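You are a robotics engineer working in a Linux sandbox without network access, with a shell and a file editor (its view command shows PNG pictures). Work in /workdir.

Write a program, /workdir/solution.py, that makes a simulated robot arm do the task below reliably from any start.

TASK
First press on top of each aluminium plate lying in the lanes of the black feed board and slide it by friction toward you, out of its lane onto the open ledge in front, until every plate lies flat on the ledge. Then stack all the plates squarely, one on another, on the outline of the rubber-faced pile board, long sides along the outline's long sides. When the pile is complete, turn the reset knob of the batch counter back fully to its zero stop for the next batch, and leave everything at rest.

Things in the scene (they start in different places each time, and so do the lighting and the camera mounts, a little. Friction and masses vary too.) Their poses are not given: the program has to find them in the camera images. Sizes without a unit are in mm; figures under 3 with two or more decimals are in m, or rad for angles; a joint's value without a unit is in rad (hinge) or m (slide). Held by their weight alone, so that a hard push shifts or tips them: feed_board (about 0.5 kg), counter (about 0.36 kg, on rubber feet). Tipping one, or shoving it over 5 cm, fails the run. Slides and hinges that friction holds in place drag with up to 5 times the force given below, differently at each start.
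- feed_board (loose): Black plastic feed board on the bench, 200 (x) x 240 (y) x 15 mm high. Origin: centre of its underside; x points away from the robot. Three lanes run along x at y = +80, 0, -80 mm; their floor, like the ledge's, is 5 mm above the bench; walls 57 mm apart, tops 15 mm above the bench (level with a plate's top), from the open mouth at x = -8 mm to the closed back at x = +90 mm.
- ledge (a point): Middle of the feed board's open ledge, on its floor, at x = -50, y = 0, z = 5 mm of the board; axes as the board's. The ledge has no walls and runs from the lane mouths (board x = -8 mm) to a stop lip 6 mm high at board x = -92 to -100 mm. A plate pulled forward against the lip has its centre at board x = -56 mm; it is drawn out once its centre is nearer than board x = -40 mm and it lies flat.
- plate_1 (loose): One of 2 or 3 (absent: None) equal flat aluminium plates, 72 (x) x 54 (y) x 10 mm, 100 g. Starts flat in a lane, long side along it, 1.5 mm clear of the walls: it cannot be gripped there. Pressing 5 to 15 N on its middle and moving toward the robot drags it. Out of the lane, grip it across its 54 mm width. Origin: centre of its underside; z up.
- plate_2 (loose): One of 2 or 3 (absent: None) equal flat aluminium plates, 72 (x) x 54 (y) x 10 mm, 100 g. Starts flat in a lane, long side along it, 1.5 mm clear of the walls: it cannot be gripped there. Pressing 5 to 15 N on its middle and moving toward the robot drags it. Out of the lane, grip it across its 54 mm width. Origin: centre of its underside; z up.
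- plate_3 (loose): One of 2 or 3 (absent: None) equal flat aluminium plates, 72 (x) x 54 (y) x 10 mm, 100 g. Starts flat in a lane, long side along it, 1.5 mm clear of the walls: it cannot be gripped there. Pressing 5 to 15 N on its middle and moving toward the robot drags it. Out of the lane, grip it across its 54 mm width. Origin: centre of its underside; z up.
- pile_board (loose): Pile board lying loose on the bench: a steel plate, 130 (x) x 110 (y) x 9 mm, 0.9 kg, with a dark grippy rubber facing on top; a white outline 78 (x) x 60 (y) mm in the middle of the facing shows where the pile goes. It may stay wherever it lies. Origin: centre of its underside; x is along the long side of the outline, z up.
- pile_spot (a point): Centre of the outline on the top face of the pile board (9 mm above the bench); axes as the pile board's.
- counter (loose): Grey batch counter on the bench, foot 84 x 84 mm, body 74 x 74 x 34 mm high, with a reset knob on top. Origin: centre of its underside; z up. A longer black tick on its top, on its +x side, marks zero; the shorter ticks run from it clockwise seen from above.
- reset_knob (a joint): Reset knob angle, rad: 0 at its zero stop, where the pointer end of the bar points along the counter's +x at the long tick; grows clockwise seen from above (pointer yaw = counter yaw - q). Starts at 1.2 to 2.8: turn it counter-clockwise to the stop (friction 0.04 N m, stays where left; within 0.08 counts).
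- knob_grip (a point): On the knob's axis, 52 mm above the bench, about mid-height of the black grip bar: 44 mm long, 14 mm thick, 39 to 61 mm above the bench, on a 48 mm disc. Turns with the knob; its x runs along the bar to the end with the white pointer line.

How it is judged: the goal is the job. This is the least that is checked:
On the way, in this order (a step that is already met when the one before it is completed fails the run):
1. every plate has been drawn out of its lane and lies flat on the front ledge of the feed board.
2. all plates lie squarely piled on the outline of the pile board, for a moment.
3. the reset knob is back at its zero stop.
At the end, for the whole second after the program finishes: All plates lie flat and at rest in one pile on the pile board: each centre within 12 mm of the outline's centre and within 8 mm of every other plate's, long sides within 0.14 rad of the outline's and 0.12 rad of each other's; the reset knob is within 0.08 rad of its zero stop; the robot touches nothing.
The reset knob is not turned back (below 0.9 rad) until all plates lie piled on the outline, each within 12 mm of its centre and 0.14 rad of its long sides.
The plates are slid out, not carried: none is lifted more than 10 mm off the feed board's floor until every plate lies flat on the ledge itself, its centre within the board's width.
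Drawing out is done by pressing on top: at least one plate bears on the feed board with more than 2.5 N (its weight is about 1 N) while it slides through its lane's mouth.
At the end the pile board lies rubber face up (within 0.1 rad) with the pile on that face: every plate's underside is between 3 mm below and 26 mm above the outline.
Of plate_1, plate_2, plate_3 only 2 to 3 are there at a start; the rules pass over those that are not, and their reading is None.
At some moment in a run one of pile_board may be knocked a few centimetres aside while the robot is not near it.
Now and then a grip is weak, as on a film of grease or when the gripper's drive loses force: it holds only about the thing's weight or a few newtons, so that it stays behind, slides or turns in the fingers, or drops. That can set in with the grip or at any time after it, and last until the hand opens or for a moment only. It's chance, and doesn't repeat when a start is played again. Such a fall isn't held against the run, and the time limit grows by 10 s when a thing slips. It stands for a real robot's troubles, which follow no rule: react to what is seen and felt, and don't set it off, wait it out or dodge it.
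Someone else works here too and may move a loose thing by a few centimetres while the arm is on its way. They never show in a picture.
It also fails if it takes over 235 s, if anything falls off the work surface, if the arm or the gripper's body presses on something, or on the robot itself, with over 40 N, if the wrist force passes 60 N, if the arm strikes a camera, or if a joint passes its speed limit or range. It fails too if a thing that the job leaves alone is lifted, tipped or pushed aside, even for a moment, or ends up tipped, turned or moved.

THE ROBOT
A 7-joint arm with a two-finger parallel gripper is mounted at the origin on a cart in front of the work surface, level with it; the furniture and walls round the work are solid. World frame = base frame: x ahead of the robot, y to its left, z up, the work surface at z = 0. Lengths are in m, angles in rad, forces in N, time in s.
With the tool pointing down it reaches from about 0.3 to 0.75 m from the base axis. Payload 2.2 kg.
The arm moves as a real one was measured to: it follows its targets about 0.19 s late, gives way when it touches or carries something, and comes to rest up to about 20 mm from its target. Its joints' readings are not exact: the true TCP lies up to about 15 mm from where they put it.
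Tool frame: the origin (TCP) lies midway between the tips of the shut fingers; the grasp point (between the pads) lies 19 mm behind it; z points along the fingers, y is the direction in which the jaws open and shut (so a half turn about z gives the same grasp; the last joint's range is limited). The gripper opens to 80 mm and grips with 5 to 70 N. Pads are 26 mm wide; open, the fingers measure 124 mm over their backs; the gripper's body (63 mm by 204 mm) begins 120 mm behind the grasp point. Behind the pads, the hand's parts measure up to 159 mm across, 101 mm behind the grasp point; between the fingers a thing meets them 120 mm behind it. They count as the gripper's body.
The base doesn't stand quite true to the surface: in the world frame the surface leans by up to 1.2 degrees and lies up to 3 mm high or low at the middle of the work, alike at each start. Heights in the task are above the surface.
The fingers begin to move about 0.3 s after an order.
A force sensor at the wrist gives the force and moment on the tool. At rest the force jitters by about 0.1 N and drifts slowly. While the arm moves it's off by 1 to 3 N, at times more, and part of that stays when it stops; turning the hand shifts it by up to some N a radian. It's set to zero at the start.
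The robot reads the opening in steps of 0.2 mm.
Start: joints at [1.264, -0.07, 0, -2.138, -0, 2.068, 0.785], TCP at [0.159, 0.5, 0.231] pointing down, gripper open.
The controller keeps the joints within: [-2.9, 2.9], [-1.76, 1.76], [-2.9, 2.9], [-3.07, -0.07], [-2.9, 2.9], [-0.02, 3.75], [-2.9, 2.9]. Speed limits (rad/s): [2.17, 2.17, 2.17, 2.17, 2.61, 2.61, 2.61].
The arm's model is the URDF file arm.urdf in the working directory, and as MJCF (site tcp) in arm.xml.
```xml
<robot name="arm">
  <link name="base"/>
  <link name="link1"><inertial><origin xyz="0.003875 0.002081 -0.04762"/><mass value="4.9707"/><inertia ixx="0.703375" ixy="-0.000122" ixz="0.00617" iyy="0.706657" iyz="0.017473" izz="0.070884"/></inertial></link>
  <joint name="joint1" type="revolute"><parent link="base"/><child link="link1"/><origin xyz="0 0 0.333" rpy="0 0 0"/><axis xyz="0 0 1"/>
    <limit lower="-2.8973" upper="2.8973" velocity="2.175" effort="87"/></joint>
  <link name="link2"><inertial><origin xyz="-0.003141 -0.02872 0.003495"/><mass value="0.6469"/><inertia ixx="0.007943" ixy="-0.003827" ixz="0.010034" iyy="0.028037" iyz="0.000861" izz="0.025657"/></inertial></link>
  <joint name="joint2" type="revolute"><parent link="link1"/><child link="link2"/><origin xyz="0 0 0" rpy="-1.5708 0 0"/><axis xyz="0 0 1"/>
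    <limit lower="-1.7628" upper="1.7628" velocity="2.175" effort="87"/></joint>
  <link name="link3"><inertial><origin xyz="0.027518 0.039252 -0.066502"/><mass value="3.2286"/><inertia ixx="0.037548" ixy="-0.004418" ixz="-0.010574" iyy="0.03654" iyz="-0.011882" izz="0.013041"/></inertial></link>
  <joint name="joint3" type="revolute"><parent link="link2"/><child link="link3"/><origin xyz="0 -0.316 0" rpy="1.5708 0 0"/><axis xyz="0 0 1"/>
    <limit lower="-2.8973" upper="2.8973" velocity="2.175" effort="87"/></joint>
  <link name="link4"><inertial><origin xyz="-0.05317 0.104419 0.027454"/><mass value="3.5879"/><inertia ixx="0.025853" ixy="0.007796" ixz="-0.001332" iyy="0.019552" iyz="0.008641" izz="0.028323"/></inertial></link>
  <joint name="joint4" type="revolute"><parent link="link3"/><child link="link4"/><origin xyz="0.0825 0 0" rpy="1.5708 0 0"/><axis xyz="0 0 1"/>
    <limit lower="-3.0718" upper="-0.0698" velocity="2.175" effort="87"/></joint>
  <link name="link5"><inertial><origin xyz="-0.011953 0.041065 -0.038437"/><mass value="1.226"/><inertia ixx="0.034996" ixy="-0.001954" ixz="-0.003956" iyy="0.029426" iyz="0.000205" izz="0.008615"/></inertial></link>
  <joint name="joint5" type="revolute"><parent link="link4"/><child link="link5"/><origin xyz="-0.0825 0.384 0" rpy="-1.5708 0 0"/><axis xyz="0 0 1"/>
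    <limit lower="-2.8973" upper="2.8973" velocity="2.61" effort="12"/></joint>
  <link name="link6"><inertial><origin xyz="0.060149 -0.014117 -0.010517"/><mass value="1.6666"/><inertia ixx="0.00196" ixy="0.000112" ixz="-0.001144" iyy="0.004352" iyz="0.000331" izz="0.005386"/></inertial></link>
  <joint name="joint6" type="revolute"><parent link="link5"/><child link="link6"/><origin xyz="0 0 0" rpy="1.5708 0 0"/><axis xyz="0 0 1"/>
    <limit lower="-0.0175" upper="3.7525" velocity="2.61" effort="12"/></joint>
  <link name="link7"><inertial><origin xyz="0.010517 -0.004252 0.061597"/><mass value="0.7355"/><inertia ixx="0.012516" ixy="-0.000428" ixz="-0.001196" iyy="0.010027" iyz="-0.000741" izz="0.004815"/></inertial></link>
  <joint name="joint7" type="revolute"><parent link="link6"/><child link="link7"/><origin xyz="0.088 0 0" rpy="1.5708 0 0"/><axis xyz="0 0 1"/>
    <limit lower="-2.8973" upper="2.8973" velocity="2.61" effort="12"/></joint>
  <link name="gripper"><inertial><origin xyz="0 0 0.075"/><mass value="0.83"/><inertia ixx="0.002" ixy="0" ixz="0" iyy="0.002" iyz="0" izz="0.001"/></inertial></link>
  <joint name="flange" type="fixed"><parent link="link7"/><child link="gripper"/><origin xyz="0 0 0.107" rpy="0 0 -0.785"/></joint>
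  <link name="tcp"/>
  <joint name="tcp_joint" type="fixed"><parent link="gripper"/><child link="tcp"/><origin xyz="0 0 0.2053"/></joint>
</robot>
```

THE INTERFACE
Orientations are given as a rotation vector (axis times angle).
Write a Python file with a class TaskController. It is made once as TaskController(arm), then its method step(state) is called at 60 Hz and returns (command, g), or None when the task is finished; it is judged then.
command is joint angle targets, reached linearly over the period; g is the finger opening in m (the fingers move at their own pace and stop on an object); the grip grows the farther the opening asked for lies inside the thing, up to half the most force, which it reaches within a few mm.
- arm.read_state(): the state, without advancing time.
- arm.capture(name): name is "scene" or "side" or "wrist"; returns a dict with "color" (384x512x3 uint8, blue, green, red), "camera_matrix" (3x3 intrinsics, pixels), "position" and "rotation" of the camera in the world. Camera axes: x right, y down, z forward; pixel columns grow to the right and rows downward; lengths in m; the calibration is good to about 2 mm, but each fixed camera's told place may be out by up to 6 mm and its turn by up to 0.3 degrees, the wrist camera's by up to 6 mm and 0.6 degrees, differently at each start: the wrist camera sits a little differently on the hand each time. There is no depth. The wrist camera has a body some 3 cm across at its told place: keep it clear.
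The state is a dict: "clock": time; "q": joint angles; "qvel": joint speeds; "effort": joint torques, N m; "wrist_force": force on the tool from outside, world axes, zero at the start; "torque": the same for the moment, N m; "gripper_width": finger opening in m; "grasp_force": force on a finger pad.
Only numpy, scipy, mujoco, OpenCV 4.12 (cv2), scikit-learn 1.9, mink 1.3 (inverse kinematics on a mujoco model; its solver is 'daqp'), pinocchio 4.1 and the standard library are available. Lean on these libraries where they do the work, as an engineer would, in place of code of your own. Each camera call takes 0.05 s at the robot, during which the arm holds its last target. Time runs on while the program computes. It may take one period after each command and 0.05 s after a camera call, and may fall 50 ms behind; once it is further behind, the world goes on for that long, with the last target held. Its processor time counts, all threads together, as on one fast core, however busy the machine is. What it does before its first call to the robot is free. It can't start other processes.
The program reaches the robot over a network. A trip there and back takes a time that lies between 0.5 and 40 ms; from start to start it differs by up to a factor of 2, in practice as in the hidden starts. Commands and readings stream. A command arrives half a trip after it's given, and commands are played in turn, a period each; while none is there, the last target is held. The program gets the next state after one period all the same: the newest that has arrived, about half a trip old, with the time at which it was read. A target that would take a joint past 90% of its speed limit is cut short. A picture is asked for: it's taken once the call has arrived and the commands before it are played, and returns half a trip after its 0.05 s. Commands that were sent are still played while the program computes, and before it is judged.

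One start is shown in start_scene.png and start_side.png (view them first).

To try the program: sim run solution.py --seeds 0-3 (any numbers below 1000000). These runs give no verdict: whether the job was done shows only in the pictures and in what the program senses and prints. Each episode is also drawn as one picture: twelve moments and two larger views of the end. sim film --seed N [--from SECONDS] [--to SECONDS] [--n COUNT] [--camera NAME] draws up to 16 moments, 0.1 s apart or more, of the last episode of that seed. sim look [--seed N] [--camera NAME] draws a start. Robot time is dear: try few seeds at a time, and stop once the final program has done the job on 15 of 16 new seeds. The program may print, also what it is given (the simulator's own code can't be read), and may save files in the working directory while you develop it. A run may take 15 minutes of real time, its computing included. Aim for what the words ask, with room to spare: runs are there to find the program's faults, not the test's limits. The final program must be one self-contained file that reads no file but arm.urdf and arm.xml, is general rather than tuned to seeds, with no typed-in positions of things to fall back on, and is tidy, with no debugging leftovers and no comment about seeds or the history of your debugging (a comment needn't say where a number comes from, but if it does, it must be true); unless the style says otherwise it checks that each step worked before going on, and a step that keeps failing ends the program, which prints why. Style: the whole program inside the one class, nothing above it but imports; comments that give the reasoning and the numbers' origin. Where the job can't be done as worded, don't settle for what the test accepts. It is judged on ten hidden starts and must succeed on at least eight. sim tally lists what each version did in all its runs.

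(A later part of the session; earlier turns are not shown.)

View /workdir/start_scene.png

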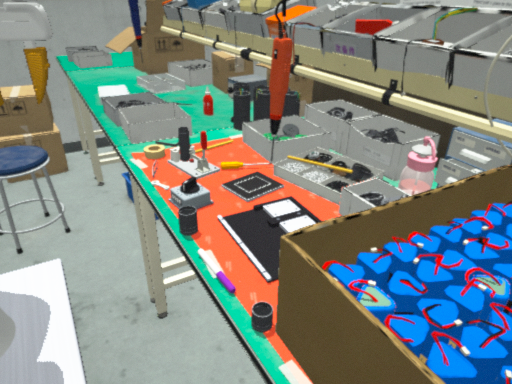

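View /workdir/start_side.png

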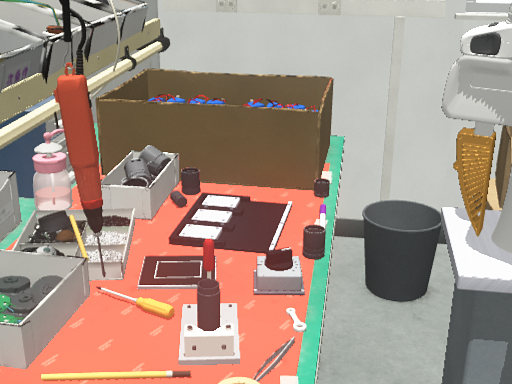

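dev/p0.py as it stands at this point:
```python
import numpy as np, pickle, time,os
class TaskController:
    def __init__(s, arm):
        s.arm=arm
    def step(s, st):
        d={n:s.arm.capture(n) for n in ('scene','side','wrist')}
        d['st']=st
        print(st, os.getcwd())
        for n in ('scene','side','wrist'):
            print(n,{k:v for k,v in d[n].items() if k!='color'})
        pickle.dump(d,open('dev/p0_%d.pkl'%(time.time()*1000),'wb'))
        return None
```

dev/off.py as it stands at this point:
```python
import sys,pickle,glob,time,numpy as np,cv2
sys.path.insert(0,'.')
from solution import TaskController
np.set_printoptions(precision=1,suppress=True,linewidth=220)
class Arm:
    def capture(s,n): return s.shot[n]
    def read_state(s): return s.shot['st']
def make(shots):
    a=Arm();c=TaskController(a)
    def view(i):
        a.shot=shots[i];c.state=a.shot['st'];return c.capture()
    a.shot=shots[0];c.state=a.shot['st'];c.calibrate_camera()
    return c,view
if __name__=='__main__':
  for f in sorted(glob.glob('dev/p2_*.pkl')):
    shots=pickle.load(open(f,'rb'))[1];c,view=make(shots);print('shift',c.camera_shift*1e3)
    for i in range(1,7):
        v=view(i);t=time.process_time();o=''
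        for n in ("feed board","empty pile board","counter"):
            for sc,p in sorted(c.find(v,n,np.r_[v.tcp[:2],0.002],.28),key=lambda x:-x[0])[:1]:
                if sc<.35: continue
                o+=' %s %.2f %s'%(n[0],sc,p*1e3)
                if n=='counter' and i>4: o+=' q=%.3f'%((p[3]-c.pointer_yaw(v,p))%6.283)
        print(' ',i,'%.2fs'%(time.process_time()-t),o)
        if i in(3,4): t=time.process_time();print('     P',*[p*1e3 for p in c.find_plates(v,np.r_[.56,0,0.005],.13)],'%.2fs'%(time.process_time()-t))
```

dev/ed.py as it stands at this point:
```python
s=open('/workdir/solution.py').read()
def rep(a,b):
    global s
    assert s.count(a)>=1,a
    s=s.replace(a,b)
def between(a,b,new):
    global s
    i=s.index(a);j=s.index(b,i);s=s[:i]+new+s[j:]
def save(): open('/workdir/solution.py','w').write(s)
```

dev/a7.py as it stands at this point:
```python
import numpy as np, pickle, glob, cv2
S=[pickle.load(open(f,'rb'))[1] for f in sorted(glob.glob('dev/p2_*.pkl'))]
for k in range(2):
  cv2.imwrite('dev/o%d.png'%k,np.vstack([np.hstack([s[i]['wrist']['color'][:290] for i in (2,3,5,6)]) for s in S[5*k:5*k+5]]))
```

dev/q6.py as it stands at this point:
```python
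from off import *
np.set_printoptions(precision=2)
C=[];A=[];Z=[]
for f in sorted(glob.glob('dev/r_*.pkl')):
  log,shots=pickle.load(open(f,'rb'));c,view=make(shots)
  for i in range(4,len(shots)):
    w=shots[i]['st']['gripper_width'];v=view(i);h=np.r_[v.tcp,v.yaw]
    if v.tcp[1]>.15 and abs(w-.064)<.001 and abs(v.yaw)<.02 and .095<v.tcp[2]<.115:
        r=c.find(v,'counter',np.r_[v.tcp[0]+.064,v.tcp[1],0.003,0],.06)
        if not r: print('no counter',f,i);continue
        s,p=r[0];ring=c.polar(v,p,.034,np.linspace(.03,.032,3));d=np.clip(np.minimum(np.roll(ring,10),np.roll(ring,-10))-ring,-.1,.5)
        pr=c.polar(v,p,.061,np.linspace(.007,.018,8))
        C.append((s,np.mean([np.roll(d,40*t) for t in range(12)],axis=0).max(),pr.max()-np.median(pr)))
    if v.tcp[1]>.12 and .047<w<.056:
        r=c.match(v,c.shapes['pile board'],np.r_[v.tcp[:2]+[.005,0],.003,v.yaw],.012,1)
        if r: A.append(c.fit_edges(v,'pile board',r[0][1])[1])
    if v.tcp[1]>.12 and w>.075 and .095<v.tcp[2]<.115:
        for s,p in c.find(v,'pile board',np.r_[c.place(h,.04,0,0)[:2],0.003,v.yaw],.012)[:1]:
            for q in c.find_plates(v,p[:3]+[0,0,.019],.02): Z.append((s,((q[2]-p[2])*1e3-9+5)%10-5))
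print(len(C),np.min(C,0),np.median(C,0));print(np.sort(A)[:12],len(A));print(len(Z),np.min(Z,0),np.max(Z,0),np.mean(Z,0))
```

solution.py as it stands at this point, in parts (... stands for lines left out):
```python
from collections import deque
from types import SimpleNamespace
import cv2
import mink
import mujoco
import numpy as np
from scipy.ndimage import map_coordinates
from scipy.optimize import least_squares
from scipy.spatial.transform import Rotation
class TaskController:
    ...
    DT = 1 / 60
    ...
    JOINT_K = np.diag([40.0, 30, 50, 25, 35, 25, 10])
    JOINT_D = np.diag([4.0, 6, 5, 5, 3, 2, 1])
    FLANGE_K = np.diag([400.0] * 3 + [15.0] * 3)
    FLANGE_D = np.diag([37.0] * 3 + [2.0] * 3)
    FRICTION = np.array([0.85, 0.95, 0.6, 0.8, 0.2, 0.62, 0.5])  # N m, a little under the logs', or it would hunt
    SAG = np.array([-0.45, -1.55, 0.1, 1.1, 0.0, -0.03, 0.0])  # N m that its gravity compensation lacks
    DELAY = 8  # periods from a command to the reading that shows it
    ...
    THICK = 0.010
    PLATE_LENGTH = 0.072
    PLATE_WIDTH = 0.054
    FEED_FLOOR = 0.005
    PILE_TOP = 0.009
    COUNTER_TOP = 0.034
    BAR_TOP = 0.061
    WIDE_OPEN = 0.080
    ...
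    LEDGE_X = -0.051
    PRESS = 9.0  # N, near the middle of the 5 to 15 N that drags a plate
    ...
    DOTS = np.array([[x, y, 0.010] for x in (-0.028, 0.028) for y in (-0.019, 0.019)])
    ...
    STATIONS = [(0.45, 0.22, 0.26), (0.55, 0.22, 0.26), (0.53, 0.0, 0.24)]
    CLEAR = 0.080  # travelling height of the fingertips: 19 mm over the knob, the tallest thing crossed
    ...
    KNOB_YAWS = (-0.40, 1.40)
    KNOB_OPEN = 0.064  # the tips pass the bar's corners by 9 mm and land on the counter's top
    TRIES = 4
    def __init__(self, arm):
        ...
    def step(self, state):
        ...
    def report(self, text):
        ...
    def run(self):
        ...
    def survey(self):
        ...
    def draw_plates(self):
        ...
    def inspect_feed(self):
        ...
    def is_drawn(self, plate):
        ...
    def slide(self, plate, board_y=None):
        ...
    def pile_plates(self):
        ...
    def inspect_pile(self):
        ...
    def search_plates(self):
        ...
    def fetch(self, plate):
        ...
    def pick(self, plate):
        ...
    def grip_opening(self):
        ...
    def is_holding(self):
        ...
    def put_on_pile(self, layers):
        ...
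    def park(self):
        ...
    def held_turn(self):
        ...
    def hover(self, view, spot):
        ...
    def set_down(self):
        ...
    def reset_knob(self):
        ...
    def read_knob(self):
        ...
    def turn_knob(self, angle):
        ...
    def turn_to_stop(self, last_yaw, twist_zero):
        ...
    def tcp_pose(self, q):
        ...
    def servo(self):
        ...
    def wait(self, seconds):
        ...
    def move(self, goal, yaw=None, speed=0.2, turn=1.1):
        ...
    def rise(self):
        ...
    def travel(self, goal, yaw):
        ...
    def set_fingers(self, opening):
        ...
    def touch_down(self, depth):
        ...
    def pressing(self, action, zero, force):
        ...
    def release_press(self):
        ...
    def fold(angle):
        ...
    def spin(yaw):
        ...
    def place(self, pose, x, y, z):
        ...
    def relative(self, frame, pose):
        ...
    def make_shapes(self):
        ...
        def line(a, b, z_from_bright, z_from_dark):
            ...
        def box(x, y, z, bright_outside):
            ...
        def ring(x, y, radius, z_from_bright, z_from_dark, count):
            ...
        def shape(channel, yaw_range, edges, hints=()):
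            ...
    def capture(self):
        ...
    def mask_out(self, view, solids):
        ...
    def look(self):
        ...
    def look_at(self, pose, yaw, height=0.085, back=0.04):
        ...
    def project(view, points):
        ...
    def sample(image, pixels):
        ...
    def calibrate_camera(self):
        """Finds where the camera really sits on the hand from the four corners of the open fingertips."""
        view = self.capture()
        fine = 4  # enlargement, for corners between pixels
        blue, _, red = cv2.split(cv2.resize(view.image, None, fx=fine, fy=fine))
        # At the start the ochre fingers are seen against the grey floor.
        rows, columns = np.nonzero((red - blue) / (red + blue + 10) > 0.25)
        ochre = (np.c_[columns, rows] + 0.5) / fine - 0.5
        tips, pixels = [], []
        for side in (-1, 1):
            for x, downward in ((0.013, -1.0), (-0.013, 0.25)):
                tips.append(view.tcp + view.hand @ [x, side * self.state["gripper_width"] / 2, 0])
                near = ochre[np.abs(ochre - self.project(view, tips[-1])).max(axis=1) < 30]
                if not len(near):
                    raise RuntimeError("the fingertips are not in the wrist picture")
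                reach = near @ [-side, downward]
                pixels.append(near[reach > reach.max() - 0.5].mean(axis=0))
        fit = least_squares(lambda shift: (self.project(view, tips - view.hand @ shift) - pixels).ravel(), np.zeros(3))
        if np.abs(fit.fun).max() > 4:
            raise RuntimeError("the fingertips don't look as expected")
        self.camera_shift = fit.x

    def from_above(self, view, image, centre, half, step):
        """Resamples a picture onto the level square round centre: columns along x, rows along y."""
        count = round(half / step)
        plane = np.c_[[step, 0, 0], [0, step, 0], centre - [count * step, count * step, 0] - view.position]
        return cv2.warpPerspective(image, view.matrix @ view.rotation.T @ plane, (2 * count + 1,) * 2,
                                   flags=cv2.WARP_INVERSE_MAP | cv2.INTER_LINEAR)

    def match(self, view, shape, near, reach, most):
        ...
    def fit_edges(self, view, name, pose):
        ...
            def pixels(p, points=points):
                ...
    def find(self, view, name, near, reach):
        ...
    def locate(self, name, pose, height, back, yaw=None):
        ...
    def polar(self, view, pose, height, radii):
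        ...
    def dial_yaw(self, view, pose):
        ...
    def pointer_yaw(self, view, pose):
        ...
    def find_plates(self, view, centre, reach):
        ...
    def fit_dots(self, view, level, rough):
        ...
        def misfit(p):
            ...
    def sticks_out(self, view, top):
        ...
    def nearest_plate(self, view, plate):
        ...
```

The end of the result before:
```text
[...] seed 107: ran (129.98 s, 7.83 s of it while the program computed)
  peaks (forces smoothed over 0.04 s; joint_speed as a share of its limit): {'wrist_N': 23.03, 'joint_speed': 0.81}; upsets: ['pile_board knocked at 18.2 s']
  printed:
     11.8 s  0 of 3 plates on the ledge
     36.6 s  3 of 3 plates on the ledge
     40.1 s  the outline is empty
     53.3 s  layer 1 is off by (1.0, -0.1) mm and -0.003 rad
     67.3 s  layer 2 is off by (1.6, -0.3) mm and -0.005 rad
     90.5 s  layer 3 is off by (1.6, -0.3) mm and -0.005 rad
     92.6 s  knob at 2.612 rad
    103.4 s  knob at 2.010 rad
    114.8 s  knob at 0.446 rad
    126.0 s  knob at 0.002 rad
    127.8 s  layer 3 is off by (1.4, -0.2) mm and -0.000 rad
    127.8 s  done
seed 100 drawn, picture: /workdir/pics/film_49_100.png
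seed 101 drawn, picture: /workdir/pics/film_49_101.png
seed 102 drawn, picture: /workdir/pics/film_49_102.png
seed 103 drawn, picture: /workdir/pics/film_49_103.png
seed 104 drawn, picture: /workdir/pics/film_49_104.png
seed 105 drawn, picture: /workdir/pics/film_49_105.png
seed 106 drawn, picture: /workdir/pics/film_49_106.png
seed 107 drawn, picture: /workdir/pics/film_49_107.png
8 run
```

```bash
cd /workdir; rm dev/p0_*.pkl; sim run dev/p0.py --seeds 106 >/dev/null; cat > dev/q9.py <<'E'
from off import *
d=pickle.load(open(glob.glob('dev/p0_*.pkl')[0],'rb'));im=d['wrist']['color'];f=im.astype(float)
r=(f[...,2]-f[...,0])/(f[...,2]+f[...,0]+10)
cv2.imwrite('dev/o.png',cv2.resize(np.hstack([im,cv2.cvtColor(np.clip(r*400,0,255).astype(np.uint8),8)]),None,fx=1.8,fy=1.8))
print(r[230,140:200:3]*100,im[230,150],im[230,200],im[230,250])
E
python dev/q9.py
```

View /workdir/dev/o.png

```text
[39.5 39.9 40.  41.2 38.2 35.2 34.8 33.3 32.6 31.5 32.6 31.1 30.1  1.   0.7  1.1  1.   1.1  0.4  0.7] [ 54  96 119] [133 138 134] [118 115 115]
```

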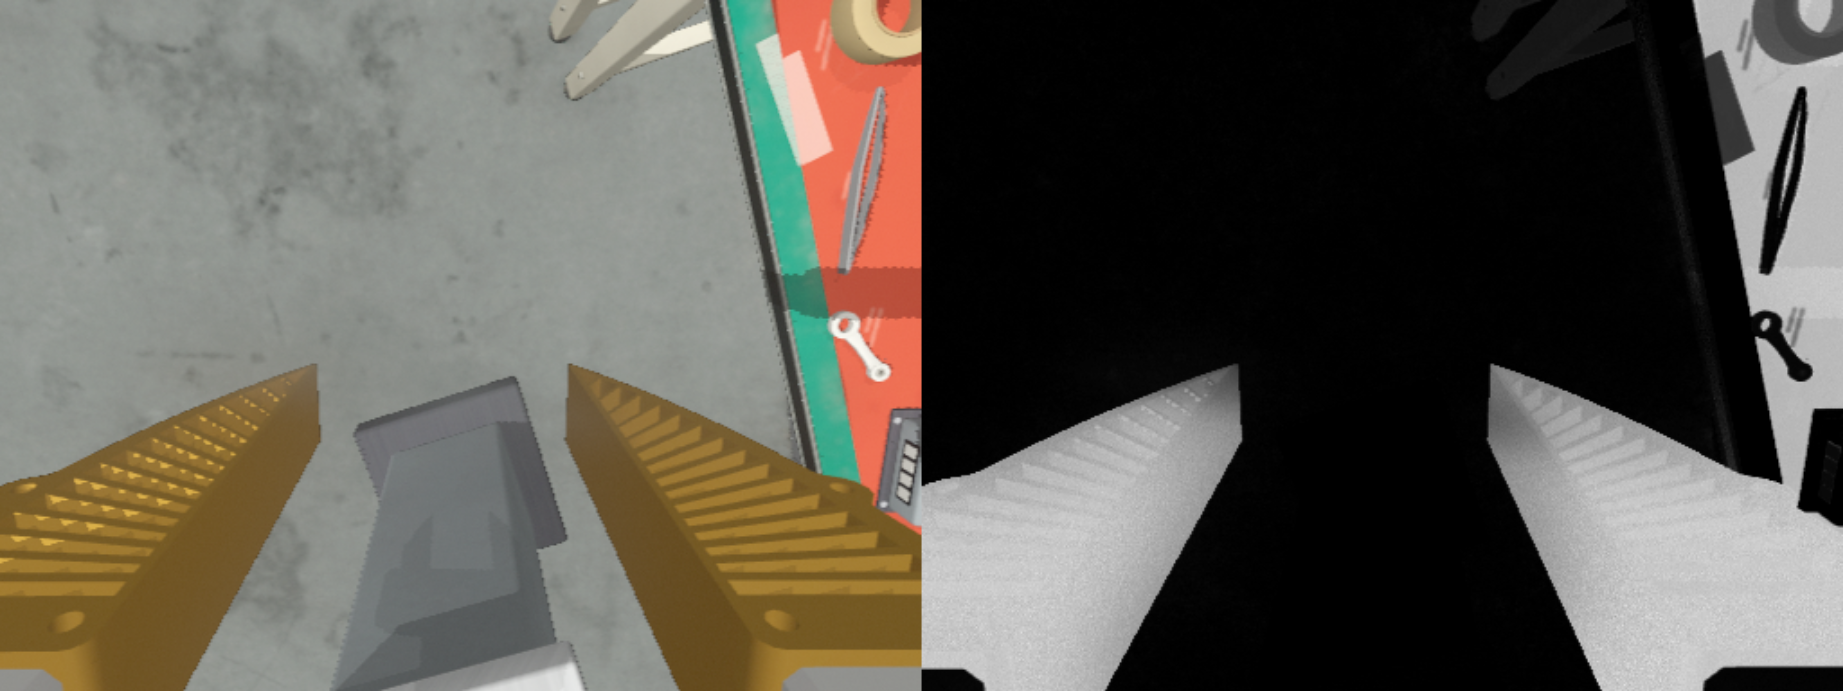

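```bash
cd /workdir/dev; python - <<'E'
from ed import *
between("        fine = 4  # enlargement","    def from_above",'''        # At the start the ochre fingers are seen against the grey floor.
        ochre = view.image[..., 2] - view.image[..., 0]
        window = np.mgrid[-25:25:0.25, -25:25:0.25].reshape(2, -1).T  # 6 mm of mounting error is 10 pixels
        tips, pixels = [], []
        for side in (-1, 1):
            for x, downward in ((0.013, -1.0), (-0.013, 0.25)):
                tips.append(view.tcp + view.hand @ [x, side * self.state["gripper_width"] / 2, 0])
                near = self.project(view, tips[-1]) + window
                # Haze pales the colour, so each corner gets a threshold of its own.
                tint = np.clip(self.sample(ochre, near) + 50, 0, 255).astype(np.uint8)
                level, _ = cv2.threshold(tint, 0, 255, cv2.THRESH_OTSU)
                near = near[tint >= level]
                reach = near @ [-side, downward]
                pixels.append(near[reach > reach.max() - 0.5].mean(axis=0))
        fit = least_squares(lambda shift: (self.project(view, tips - view.hand @ shift) - pixels).ravel(), np.zeros(3))
        if np.abs(fit.fun).max() < 4 and np.abs(fit.x).max() < 0.015:
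            self.camera_shift = fit.x
        else:
            self.report("the fingertips are unclear: going by the camera's told place")

''')
save()
E
cd ..; cat > dev/q10.py <<'E'
from off import *
import bak, solution
L=[[pickle.load(open(glob.glob('dev/p0_*.pkl')[0],'rb'))]]+[pickle.load(open(f,'rb'))[1] for f in sorted(glob.glob('dev/p2_*.pkl'))+sorted(glob.glob('dev/r_*.pkl'))[-8:]]
real=solution.least_squares
def ls(*a,**k):
    r=real(*a,**k);print('res %.1f'%np.abs(r.fun).max(),end=' ');return r
solution.least_squares=ls
for shots in L:
    c,_=make(shots);o=bak.TaskController(c.arm);o.state=c.state
    try:o.calibrate_camera()
    except RuntimeError: pass
    print(c.camera_shift*1e3,o.camera_shift*1e3)
E
python dev/q10.py
```

```text
res 0.6 [ 0.9 -1.5  4. ] [0. 0. 0.]
res 0.6 [ 1.8 -2.7  7. ] [ 1.7 -2.7  7.3]
res 0.4 [-3.  -2.6 -0. ] [-3.1 -2.6  0.4]
res 0.9 [ 0.2 -1.2 -2.3] [ 0.1 -1.3 -2. ]
res 0.6 [1.7 0.3 4.4] [1.6 0.3 4.6]
res 0.5 [ 4.8  2.8 -0.4] [ 4.6  2.8 -0. ]
res 0.4 [ 6.1 -3.3  0. ] [ 6.  -3.4  0.4]
res 1.0 [3.  0.6 3.1] [3.  0.6 3.4]
res 0.6 [ 1.2 -3.7  3.5] [ 1.  -3.7  4.3]
res 0.4 [-0.5 -0.4  6.5] [-0.6 -0.4  6.7]
res 1.4 [ 1.3 -4.6  5.1] [ 1.2 -4.6  5.4]
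res 1.0 [-1.9 -0.4  5.6] [-1.9 -0.3  5.7]
res 0.9 [ 4.8 -0.3  5. ] [ 4.5 -0.4  6.1]
res 0.4 [ 3.9 -2.3  3.1] [ 3.7 -2.3  3.3]
res 1.2 [1.3 4.4 5.9] [1.2 4.4 6.5]
res 0.9 [ 4.8 -0.3  5. ] [ 4.5 -0.4  6.1]
res 1.2 [1.3 4.4 5.9] [1.2 4.4 6.5]
res 0.4 [ 3.9 -2.3  3.1] [ 3.7 -2.3  3.3]
res 1.0 [-1.9 -0.4  5.6] [-1.9 -0.3  5.7]
```

```bash
cd /workdir; sim run solution.py --seeds 106 | grep -v drawn; sim run solution.py --seeds 200-207
```

```text
seed 106: ran (128.42 s, 8.29 s of it while the program computed)
  peaks (forces smoothed over 0.04 s; joint_speed as a share of its limit): {'wrist_N': 22.85, 'joint_speed': 0.81}; upsets: ['pile_board knocked at 46.6 s']
  printed:
     11.7 s  0 of 2 plates on the ledge
     29.2 s  2 of 2 plates on the ledge
     31.4 s  the outline is empty
     45.5 s  layer 1 is off by (1.3, 0.7) mm and 0.001 rad
     63.0 s  the pile board has moved
     75.3 s  layer 1 is off by (2.0, 8.3) mm and -0.010 rad: the pile is not square
     87.0 s  layer 1 is off by (1.0, -0.3) mm and -0.006 rad
     99.6 s  layer 2 is off by (1.2, 0.2) mm and -0.001 rad
    101.5 s  knob at 2.319 rad
    112.6 s  knob at 1.488 rad
    124.5 s  knob at 0.008 rad
    126.3 s  layer 2 is off by (1.4, 0.1) mm and -0.001 rad
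    126.3 s  done
1 run
seed 200: ran (127.34 s, 7.47 s of it while the program computed)
  peaks (forces smoothed over 0.04 s; joint_speed as a share of its limit): {'wrist_N': 22.83, 'joint_speed': 0.81}
  printed:
     11.4 s  0 of 3 plates on the ledge
     36.0 s  3 of 3 plates on the ledge
     38.3 s  the outline is empty
     51.5 s  layer 1 is off by (1.0, 0.1) mm and -0.002 rad
     65.7 s  layer 2 is off by (1.5, 0.5) mm and 0.000 rad
     89.1 s  layer 3 is off by (1.6, 0.2) mm and 0.002 rad
     91.0 s  knob at 2.372 rad
    101.8 s  knob at 1.623 rad
    113.5 s  knob at 0.062 rad
    123.4 s  knob at 0.003 rad
    125.2 s  layer 3 is off by (1.5, 0.3) mm and 0.002 rad
    125.2 s  done
seed 201: ran (136.98 s, 7.77 s of it while the program computed)
  peaks (forces smoothed over 0.04 s; joint_speed as a share of its limit): {'wrist_N': 24.98, 'joint_speed': 0.8}; upsets: ['pile_board knocked at 35.4 s']
  printed:
     11.6 s  0 of 3 plates on the ledge
     36.5 s  3 of 3 plates on the ledge
     39.9 s  the outline is empty
     45.7 s  the plate did not come along
     59.0 s  layer 1 is off by (1.0, -0.3) mm and -0.003 rad
     73.7 s  layer 2 is off by (2.3, 0.4) mm and -0.005 rad
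     97.3 s  layer 3 is off by (1.6, 0.2) mm and -0.007 rad
     99.3 s  knob at 2.669 rad
    110.5 s  knob at 1.818 rad
    121.8 s  knob at 0.250 rad
    133.0 s  knob at -0.005 rad
    134.9 s  layer 3 is off by (1.6, 0.3) mm and -0.005 rad
    134.9 s  done
seed 202: ran (87.03 s, 6.95 s of it while the program computed)
  peaks (forces smoothed over 0.04 s; joint_speed as a share of its limit): {'wrist_N': 22.94, 'joint_speed': 0.79}; upsets: ['pile_board knocked at 19.5 s']
  printed:
     11.7 s  0 of 2 plates on the ledge
     29.0 s  2 of 2 plates on the ledge
     32.5 s  the outline is empty
     45.7 s  layer 1 is off by (1.2, 0.0) mm and -0.002 rad
     59.8 s  layer 2 is off by (1.5, 0.3) mm and -0.002 rad
     61.7 s  knob at 1.642 rad
     72.5 s  knob at 0.216 rad
     83.2 s  knob at -0.006 rad
     84.9 s  layer 2 is off by (1.6, 0.2) mm and -0.002 rad
     84.9 s  done
seed 203: ran (98.09 s, 7.26 s of it while the program computed)
  peaks (forces smoothed over 0.04 s; joint_speed as a share of its limit): {'wrist_N': 22.69, 'joint_speed': 0.8}; upsets: ['pile_board was moved 23 mm at 14.8 s', 'pile_board knocked at 21.4 s']
  printed:
     11.7 s  0 of 2 plates on the ledge
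     29.4 s  2 of 2 plates on the ledge
     33.0 s  the outline is empty
     46.5 s  layer 1 is off by (0.8, -0.4) mm and -0.001 rad
     70.6 s  layer 2 is off by (1.9, 0.5) mm and -0.001 rad
     72.6 s  knob at 1.585 rad
     83.8 s  knob at 0.131 rad
     94.1 s  knob at 0.013 rad
     96.0 s  layer 2 is off by (1.8, 0.4) mm and -0.001 rad
     96.0 s  done
seed 204: ran (151.04 s, 8.82 s of it while the program computed)
  peaks (forces smoothed over 0.04 s; joint_speed as a share of its limit): {'wrist_N': 22.54, 'joint_speed': 0.81}; upsets: ['pile_board knocked at 45.8 s']
  printed:
     11.6 s  0 of 2 plates on the ledge
     29.0 s  2 of 2 plates on the ledge
     31.1 s  the outline is empty
     43.9 s  layer 1 is off by (0.4, -0.2) mm and -0.002 rad
     61.2 s  the pile board has moved
     71.2 s  layer 1 is off by (-7.3, 33.3) mm and -0.004 rad: the pile is not square
     83.1 s  layer 1 is off by (0.5, 0.4) mm and -0.002 rad
     96.3 s  layer 2 is off by (1.5, 14.5) mm and 0.021 rad: the pile is not square
    110.1 s  layer 1 is off by (0.6, 0.4) mm and -0.002 rad
    123.1 s  layer 2 is off by (1.2, 0.6) mm and -0.001 rad
    125.0 s  knob at 1.890 rad
    136.0 s  knob at 0.390 rad
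    147.2 s  knob at -0.009 rad
    148.9 s  layer 2 is off by (1.2, 0.6) mm and -0.002 rad
    148.9 s  done
seed 205: ran (137.4 s, 8.27 s of it while the program computed)
  peaks (forces smoothed over 0.04 s; joint_speed as a share of its limit): {'wrist_N': 23.51, 'joint_speed': 0.81}; upsets: ['pile_board was moved 21 mm at 14.4 s', 'pile_board knocked at 41.1 s']
  printed:
     11.7 s  0 of 3 plates on the ledge
     36.6 s  3 of 3 plates on the ledge
     40.0 s  the outline is empty
     47.1 s  the pile board has moved
     57.2 s  the outline is empty
     70.5 s  layer 1 is off by (1.2, -0.4) mm and -0.001 rad
     85.1 s  layer 2 is off by (1.8, -0.1) mm and -0.002 rad
    108.9 s  layer 3 is off by (1.9, 0.0) mm and -0.001 rad
    110.8 s  knob at 1.946 rad
    122.0 s  knob at 0.485 rad
    133.5 s  knob at -0.004 rad
    135.3 s  layer 3 is off by (2.1, 0.0) mm and -0.000 rad
    135.3 s  done
seed 206: ran (148.64 s, 8.81 s of it while the program computed)
  peaks (forces smoothed over 0.04 s; joint_speed as a share of its limit): {'wrist_N': 22.07, 'joint_speed': 0.81}; upsets: ['pile_board was moved 22 mm at 14.6 s', 'pile_board knocked at 54.6 s']
  printed:
     11.8 s  0 of 3 plates on the ledge
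     36.9 s  3 of 3 plates on the ledge
     40.2 s  the outline is empty
     53.4 s  layer 1 is off by (1.2, -0.3) mm and -0.006 rad
     61.8 s  the pile board has moved
     72.1 s  layer 1 is off by (23.4, 1.0) mm and -0.131 rad: the pile is not square
     84.1 s  layer 1 is off by (1.5, -0.3) mm and -0.006 rad
     97.2 s  layer 2 is off by (1.5, -0.2) mm and -0.003 rad
    120.5 s  layer 3 is off by (1.5, -0.2) mm and 0.000 rad
    122.4 s  knob at 1.907 rad
    133.7 s  knob at 0.346 rad
    144.7 s  knob at -0.007 rad
    146.5 s  layer 3 is off by (1.6, -0.2) mm and -0.001 rad
    146.5 s  done
seed 207: ran (117.97 s, 7.81 s of it while the program computed)
  peaks (forces smoothed over 0.04 s; joint_speed as a share of its limit): {'wrist_N': 22.82, 'joint_speed': 0.81}; upsets: ['pile_board was moved 16 mm at 1.4 s', 'pile_board knocked at 6.9 s']
  printed:
     11.7 s  0 of 3 plates on the ledge
     36.8 s  3 of 3 plates on the ledge
     40.4 s  the outline is empty
     53.2 s  layer 1 is off by (0.4, -0.4) mm and -0.001 rad
     67.0 s  layer 2 is off by (1.3, 0.8) mm and -0.001 rad
     90.2 s  layer 3 is off by (1.2, 0.8) mm and -0.003 rad
     92.1 s  knob at 1.432 rad
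    103.1 s  knob at 0.158 rad
    114.2 s  knob at -0.007 rad
    115.8 s  layer 3 is off by (1.5, 0.6) mm and 0.001 rad
    115.8 s  done
seed 200 drawn, picture: /workdir/pics/film_59_200.png
seed 201 drawn, picture: /workdir/pics/film_59_201.png
seed 202 drawn, picture: /workdir/pics/film_59_202.png
seed 203 drawn, picture: /workdir/pics/film_59_203.png
seed 204 drawn, picture: /workdir/pics/film_59_204.png
seed 205 drawn, picture: /workdir/pics/film_59_205.png
seed 206 drawn, picture: /workdir/pics/film_59_206.png
seed 207 drawn, picture: /workdir/pics/film_59_207.png
8 run
```

```bash
cd /workdir && md5sum solution.py && sim run solution.py --seeds 208-215 2>&1 | tail -150
```

```text
63a3450d43f5b601f49dcc78cc352e79  solution.py
seed 208: ran (124.92 s, 7.36 s of it while the program computed)
  peaks (forces smoothed over 0.04 s; joint_speed as a share of its limit): {'wrist_N': 22.64, 'joint_speed': 0.81}; upsets: ['pile_board knocked at 36.5 s']
  printed:
     11.3 s  0 of 2 plates on the ledge
     28.7 s  2 of 2 plates on the ledge
     30.9 s  the outline is empty
     39.2 s  the pile board has moved
     49.6 s  the outline is empty
     62.8 s  layer 1 is off by (1.2, -0.5) mm and -0.003 rad
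     86.2 s  layer 2 is off by (1.7, -0.1) mm and 0.001 rad
     88.1 s  knob at 2.394 rad
     98.8 s  knob at 1.969 rad
    110.0 s  knob at 0.398 rad
    121.1 s  knob at -0.008 rad
    122.8 s  layer 2 is off by (1.6, -0.1) mm and -0.000 rad
    122.8 s  done
seed 209: ran (97.35 s, 6.72 s of it while the program computed)
  peaks (forces smoothed over 0.04 s; joint_speed as a share of its limit): {'wrist_N': 22.94, 'joint_speed': 0.8}
  printed:
     11.6 s  0 of 2 plates on the ledge
     28.9 s  2 of 2 plates on the ledge
     31.1 s  the outline is empty
     44.2 s  layer 1 is off by (0.6, -0.6) mm and 0.001 rad
     58.2 s  layer 2 is off by (1.0, 0.3) mm and -0.003 rad
     60.1 s  knob at 2.678 rad
     71.1 s  knob at 1.913 rad
     82.4 s  knob at 0.343 rad
     93.6 s  knob at -0.016 rad
     95.2 s  layer 2 is off by (1.1, 0.4) mm and -0.003 rad
     95.2 s  done
seed 210: ran (109.13 s, 7.2 s of it while the program computed)
  peaks (forces smoothed over 0.04 s; joint_speed as a share of its limit): {'wrist_N': 23.74, 'joint_speed': 0.81}; upsets: ['pile_board knocked at 17.1 s', 'pile_board was moved 23 mm at 17.3 s']
  printed:
     11.5 s  0 of 2 plates on the ledge
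     29.0 s  2 of 2 plates on the ledge
     32.6 s  the outline is empty
     46.5 s  layer 1 is off by (1.0, -0.4) mm and -0.004 rad
     69.9 s  layer 2 is off by (1.5, 0.4) mm and -0.000 rad
     71.7 s  knob at 2.587 rad
     82.7 s  knob at 2.022 rad
     94.0 s  knob at 0.453 rad
    105.4 s  knob at -0.007 rad
    107.0 s  layer 2 is off by (1.7, 0.4) mm and -0.002 rad
    107.0 s  done
seed 211: ran (108.79 s, 7.58 s of it while the program computed)
  peaks (forces smoothed over 0.04 s; joint_speed as a share of its limit): {'wrist_N': 22.75, 'joint_speed': 0.81}; upsets: ['pile_board was moved 22 mm at 14.4 s', 'pile_board knocked at 17.6 s']
  printed:
     11.7 s  0 of 3 plates on the ledge
     36.4 s  3 of 3 plates on the ledge
     39.9 s  the outline is empty
     53.2 s  layer 1 is off by (0.9, -0.1) mm and -0.005 rad
     67.7 s  layer 2 is off by (1.6, 0.5) mm and -0.002 rad
     91.2 s  layer 3 is off by (1.4, 0.5) mm and -0.001 rad
     93.0 s  knob at 1.412 rad
    105.0 s  knob at -0.001 rad
    106.7 s  layer 3 is off by (1.5, 0.4) mm and 0.001 rad
    106.7 s  done
seed 212: ran (98.02 s, 7.2 s of it while the program computed)
  peaks (forces smoothed over 0.04 s; joint_speed as a share of its limit): {'wrist_N': 22.95, 'joint_speed': 0.81}
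  printed:
     11.7 s  0 of 2 plates on the ledge
     29.1 s  2 of 2 plates on the ledge
     31.4 s  the outline is empty
     45.6 s  layer 1 is off by (1.2, 0.3) mm and -0.009 rad
     69.3 s  layer 2 is off by (2.1, 0.8) mm and -0.002 rad
     71.2 s  knob at 2.361 rad
     82.1 s  knob at 1.567 rad
     94.1 s  knob at -0.001 rad
     95.9 s  layer 2 is off by (2.2, 0.7) mm and -0.003 rad
     95.9 s  done
seed 213: ran (106.47 s, 7.07 s of it while the program computed)
  peaks (forces smoothed over 0.04 s; joint_speed as a share of its limit): {'wrist_N': 23.09, 'joint_speed': 0.81}
  printed:
     11.6 s  0 of 2 plates on the ledge
     29.2 s  2 of 2 plates on the ledge
     31.4 s  the outline is empty
     44.6 s  layer 1 is off by (0.7, -0.4) mm and -0.002 rad
     68.0 s  layer 2 is off by (1.1, 0.0) mm and 0.000 rad
     69.9 s  knob at 2.440 rad
     80.9 s  knob at 1.606 rad
     92.9 s  knob at 0.035 rad
    102.6 s  knob at -0.005 rad
    104.3 s  layer 2 is off by (1.3, -0.1) mm and 0.001 rad
    104.3 s  done
seed 214: ran (86.62 s, 7.22 s of it while the program computed)
  peaks (forces smoothed over 0.04 s; joint_speed as a share of its limit): {'wrist_N': 22.59, 'joint_speed': 0.81}; upsets: ['pile_board was moved 24 mm at 14.5 s', 'pile_board knocked at 20.2 s']
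  printed:
     11.8 s  0 of 2 plates on the ledge
     29.4 s  2 of 2 plates on the ledge
     32.9 s  the outline is empty
     46.1 s  layer 1 is off by (0.8, -0.2) mm and 0.000 rad
     69.6 s  layer 2 is off by (1.8, 0.2) mm and 0.001 rad
     71.4 s  knob at 1.270 rad
     82.8 s  knob at -0.001 rad
     84.5 s  layer 2 is off by (1.8, 0.2) mm and 0.001 rad
     84.5 s  done
seed 215: ran (116.02 s, 7.53 s of it while the program computed)
  peaks (forces smoothed over 0.04 s; joint_speed as a share of its limit): {'wrist_N': 22.27, 'joint_speed': 0.8}; upsets: ['pile_board was moved 25 mm at 29.9 s', 'pile_board knocked at 34.5 s']
  printed:
     11.4 s  0 of 2 plates on the ledge
     28.8 s  2 of 2 plates on the ledge
     32.4 s  the outline is empty
     41.0 s  the pile board has moved
     51.9 s  the outline is empty
     65.0 s  layer 1 is off by (1.1, 0.1) mm and -0.002 rad
     88.3 s  layer 2 is off by (1.6, 0.8) mm and -0.003 rad
     90.0 s  knob at 2.045 rad
    100.5 s  knob at 1.532 rad
    112.4 s  knob at -0.004 rad
    113.9 s  layer 2 is off by (1.6, 0.8) mm and -0.006 rad
    113.9 s  done
seed 208 drawn, picture: /workdir/pics/film_67_208.png
seed 209 drawn, picture: /workdir/pics/film_67_209.png
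seed 210 drawn, picture: /workdir/pics/film_67_210.png
seed 211 drawn, picture: /workdir/pics/film_67_211.png
seed 212 drawn, picture: /workdir/pics/film_67_212.png
seed 213 drawn, picture: /workdir/pics/film_67_213.png
seed 214 drawn, picture: /workdir/pics/film_67_214.png
seed 215 drawn, picture: /workdir/pics/film_67_215.png
8 run
```

View /workdir/pics/film_67_208.png

```bash
cd /workdir && python -c "
import cv2
print(cv2.imread('pics/film_67_208.png').shape)"; ls pics | grep -E '_(2[01][0-9])\.png'; sim tally | tail -30
```

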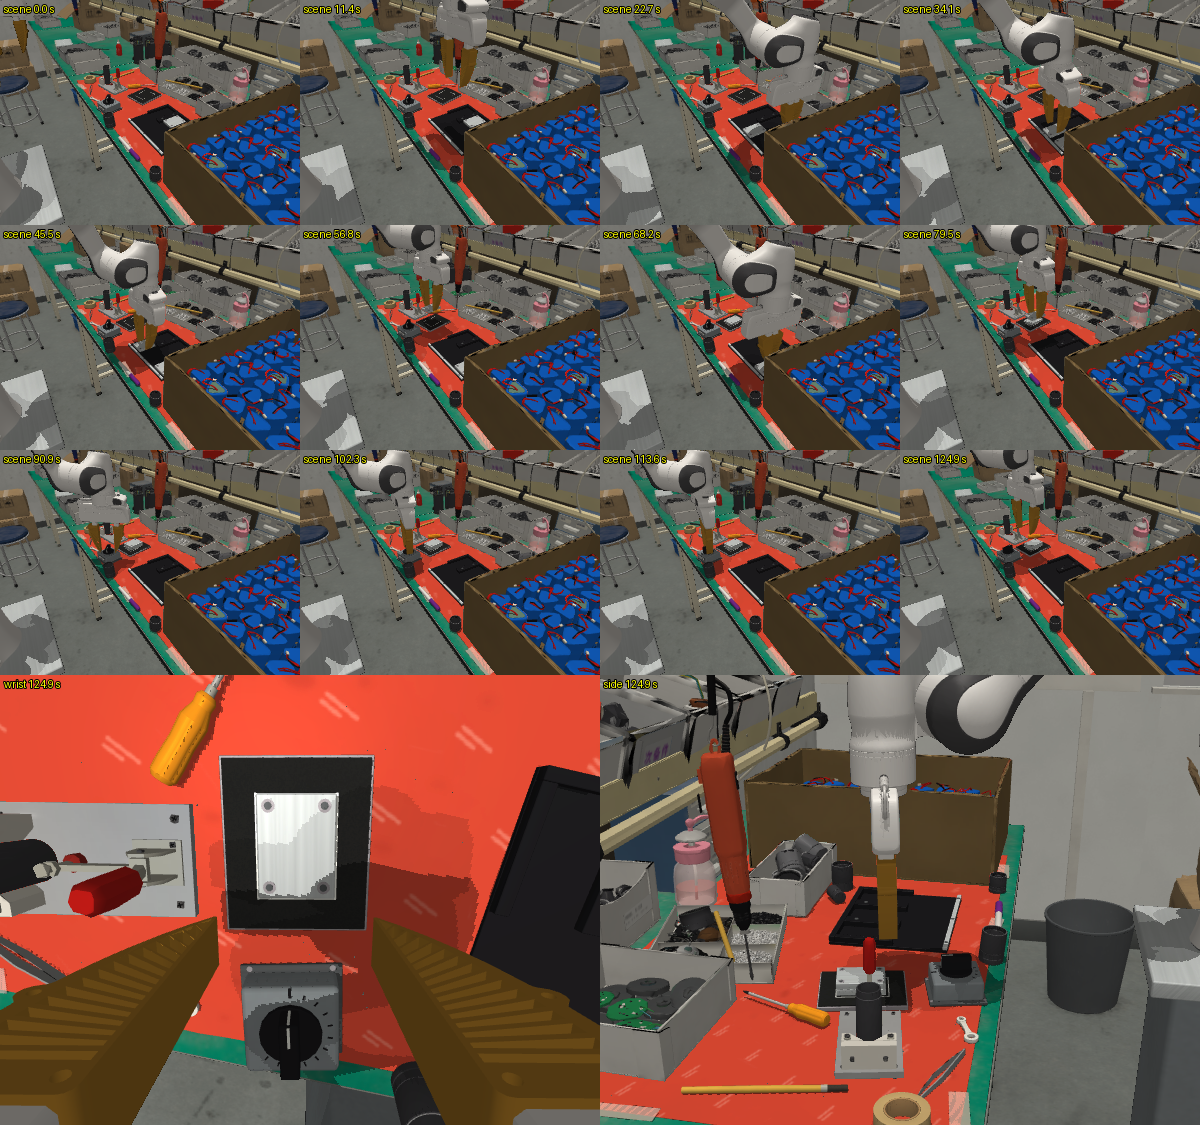

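```text
(1125, 1200, 3)
film_59_200.png
film_59_201.png
film_59_202.png
film_59_203.png
film_59_204.png
film_59_205.png
film_59_206.png
film_59_207.png
film_67_208.png
film_67_209.png
film_67_210.png
film_67_211.png
film_67_212.png
film_67_213.png
film_67_214.png
film_67_215.png
version 1, dev/p0.py: 5 runs, on seeds 0-3,106; peak wrist force 0 N, highest fall 0 mm, largest shift of a thing to be left alone 0 mm
version 2, dev/p1.py: 2 runs, on seeds 0,3; peak wrist force 1 N, highest fall 0 mm, largest shift of a thing to be left alone 0 mm
version 3, dev/p2.py: 10 runs, on seeds 4-13; peak wrist force 1 N, highest fall 0 mm, largest shift of a thing to be left alone 0 mm
version 4, dev/w.py: 1 runs, on seeds 4; peak wrist force 10 N, highest fall 0 mm, largest shift of a thing to be left alone 0 mm
version 5, dev/w.py: 1 runs, on seeds 4; peak wrist force 14 N, highest fall 0 mm, largest shift of a thing to be left alone 0 mm
version 6, dev/w.py: 4 runs, on seeds 0-3; peak wrist force 24 N, highest fall 591 mm, largest shift of a thing to be left alone 832 mm
version 7, dev/w.py: 7 runs, on seeds 0,5-10; peak wrist force 24 N, highest fall 588 mm, largest shift of a thing to be left alone 830 mm
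version 8, dev/wd.py: 4 runs, on seeds 11-14; peak wrist force 23 N, highest fall 57 mm, largest shift of a thing to be left alone 0 mm
version 9, dev/wd.py: 4 runs, on seeds 14-17; peak wrist force 23 N, highest fall 55 mm, largest shift of a thing to be left alone 10 mm
version 10, dev/wd.py: 4 runs, on seeds 14-17; peak wrist force 23 N, highest fall 56 mm, largest shift of a thing to be left alone 90 mm
version 11, solution.py: 8 runs, on seeds 100-107; peak wrist force 24 N, highest fall 0 mm, largest shift of a thing to be left alone 0 mm
version 12, solution.py as it stands: 17 runs, on seeds 106,200-215; peak wrist force 25 N, highest fall 0 mm, largest shift of a thing to be left alone 0 mm
```

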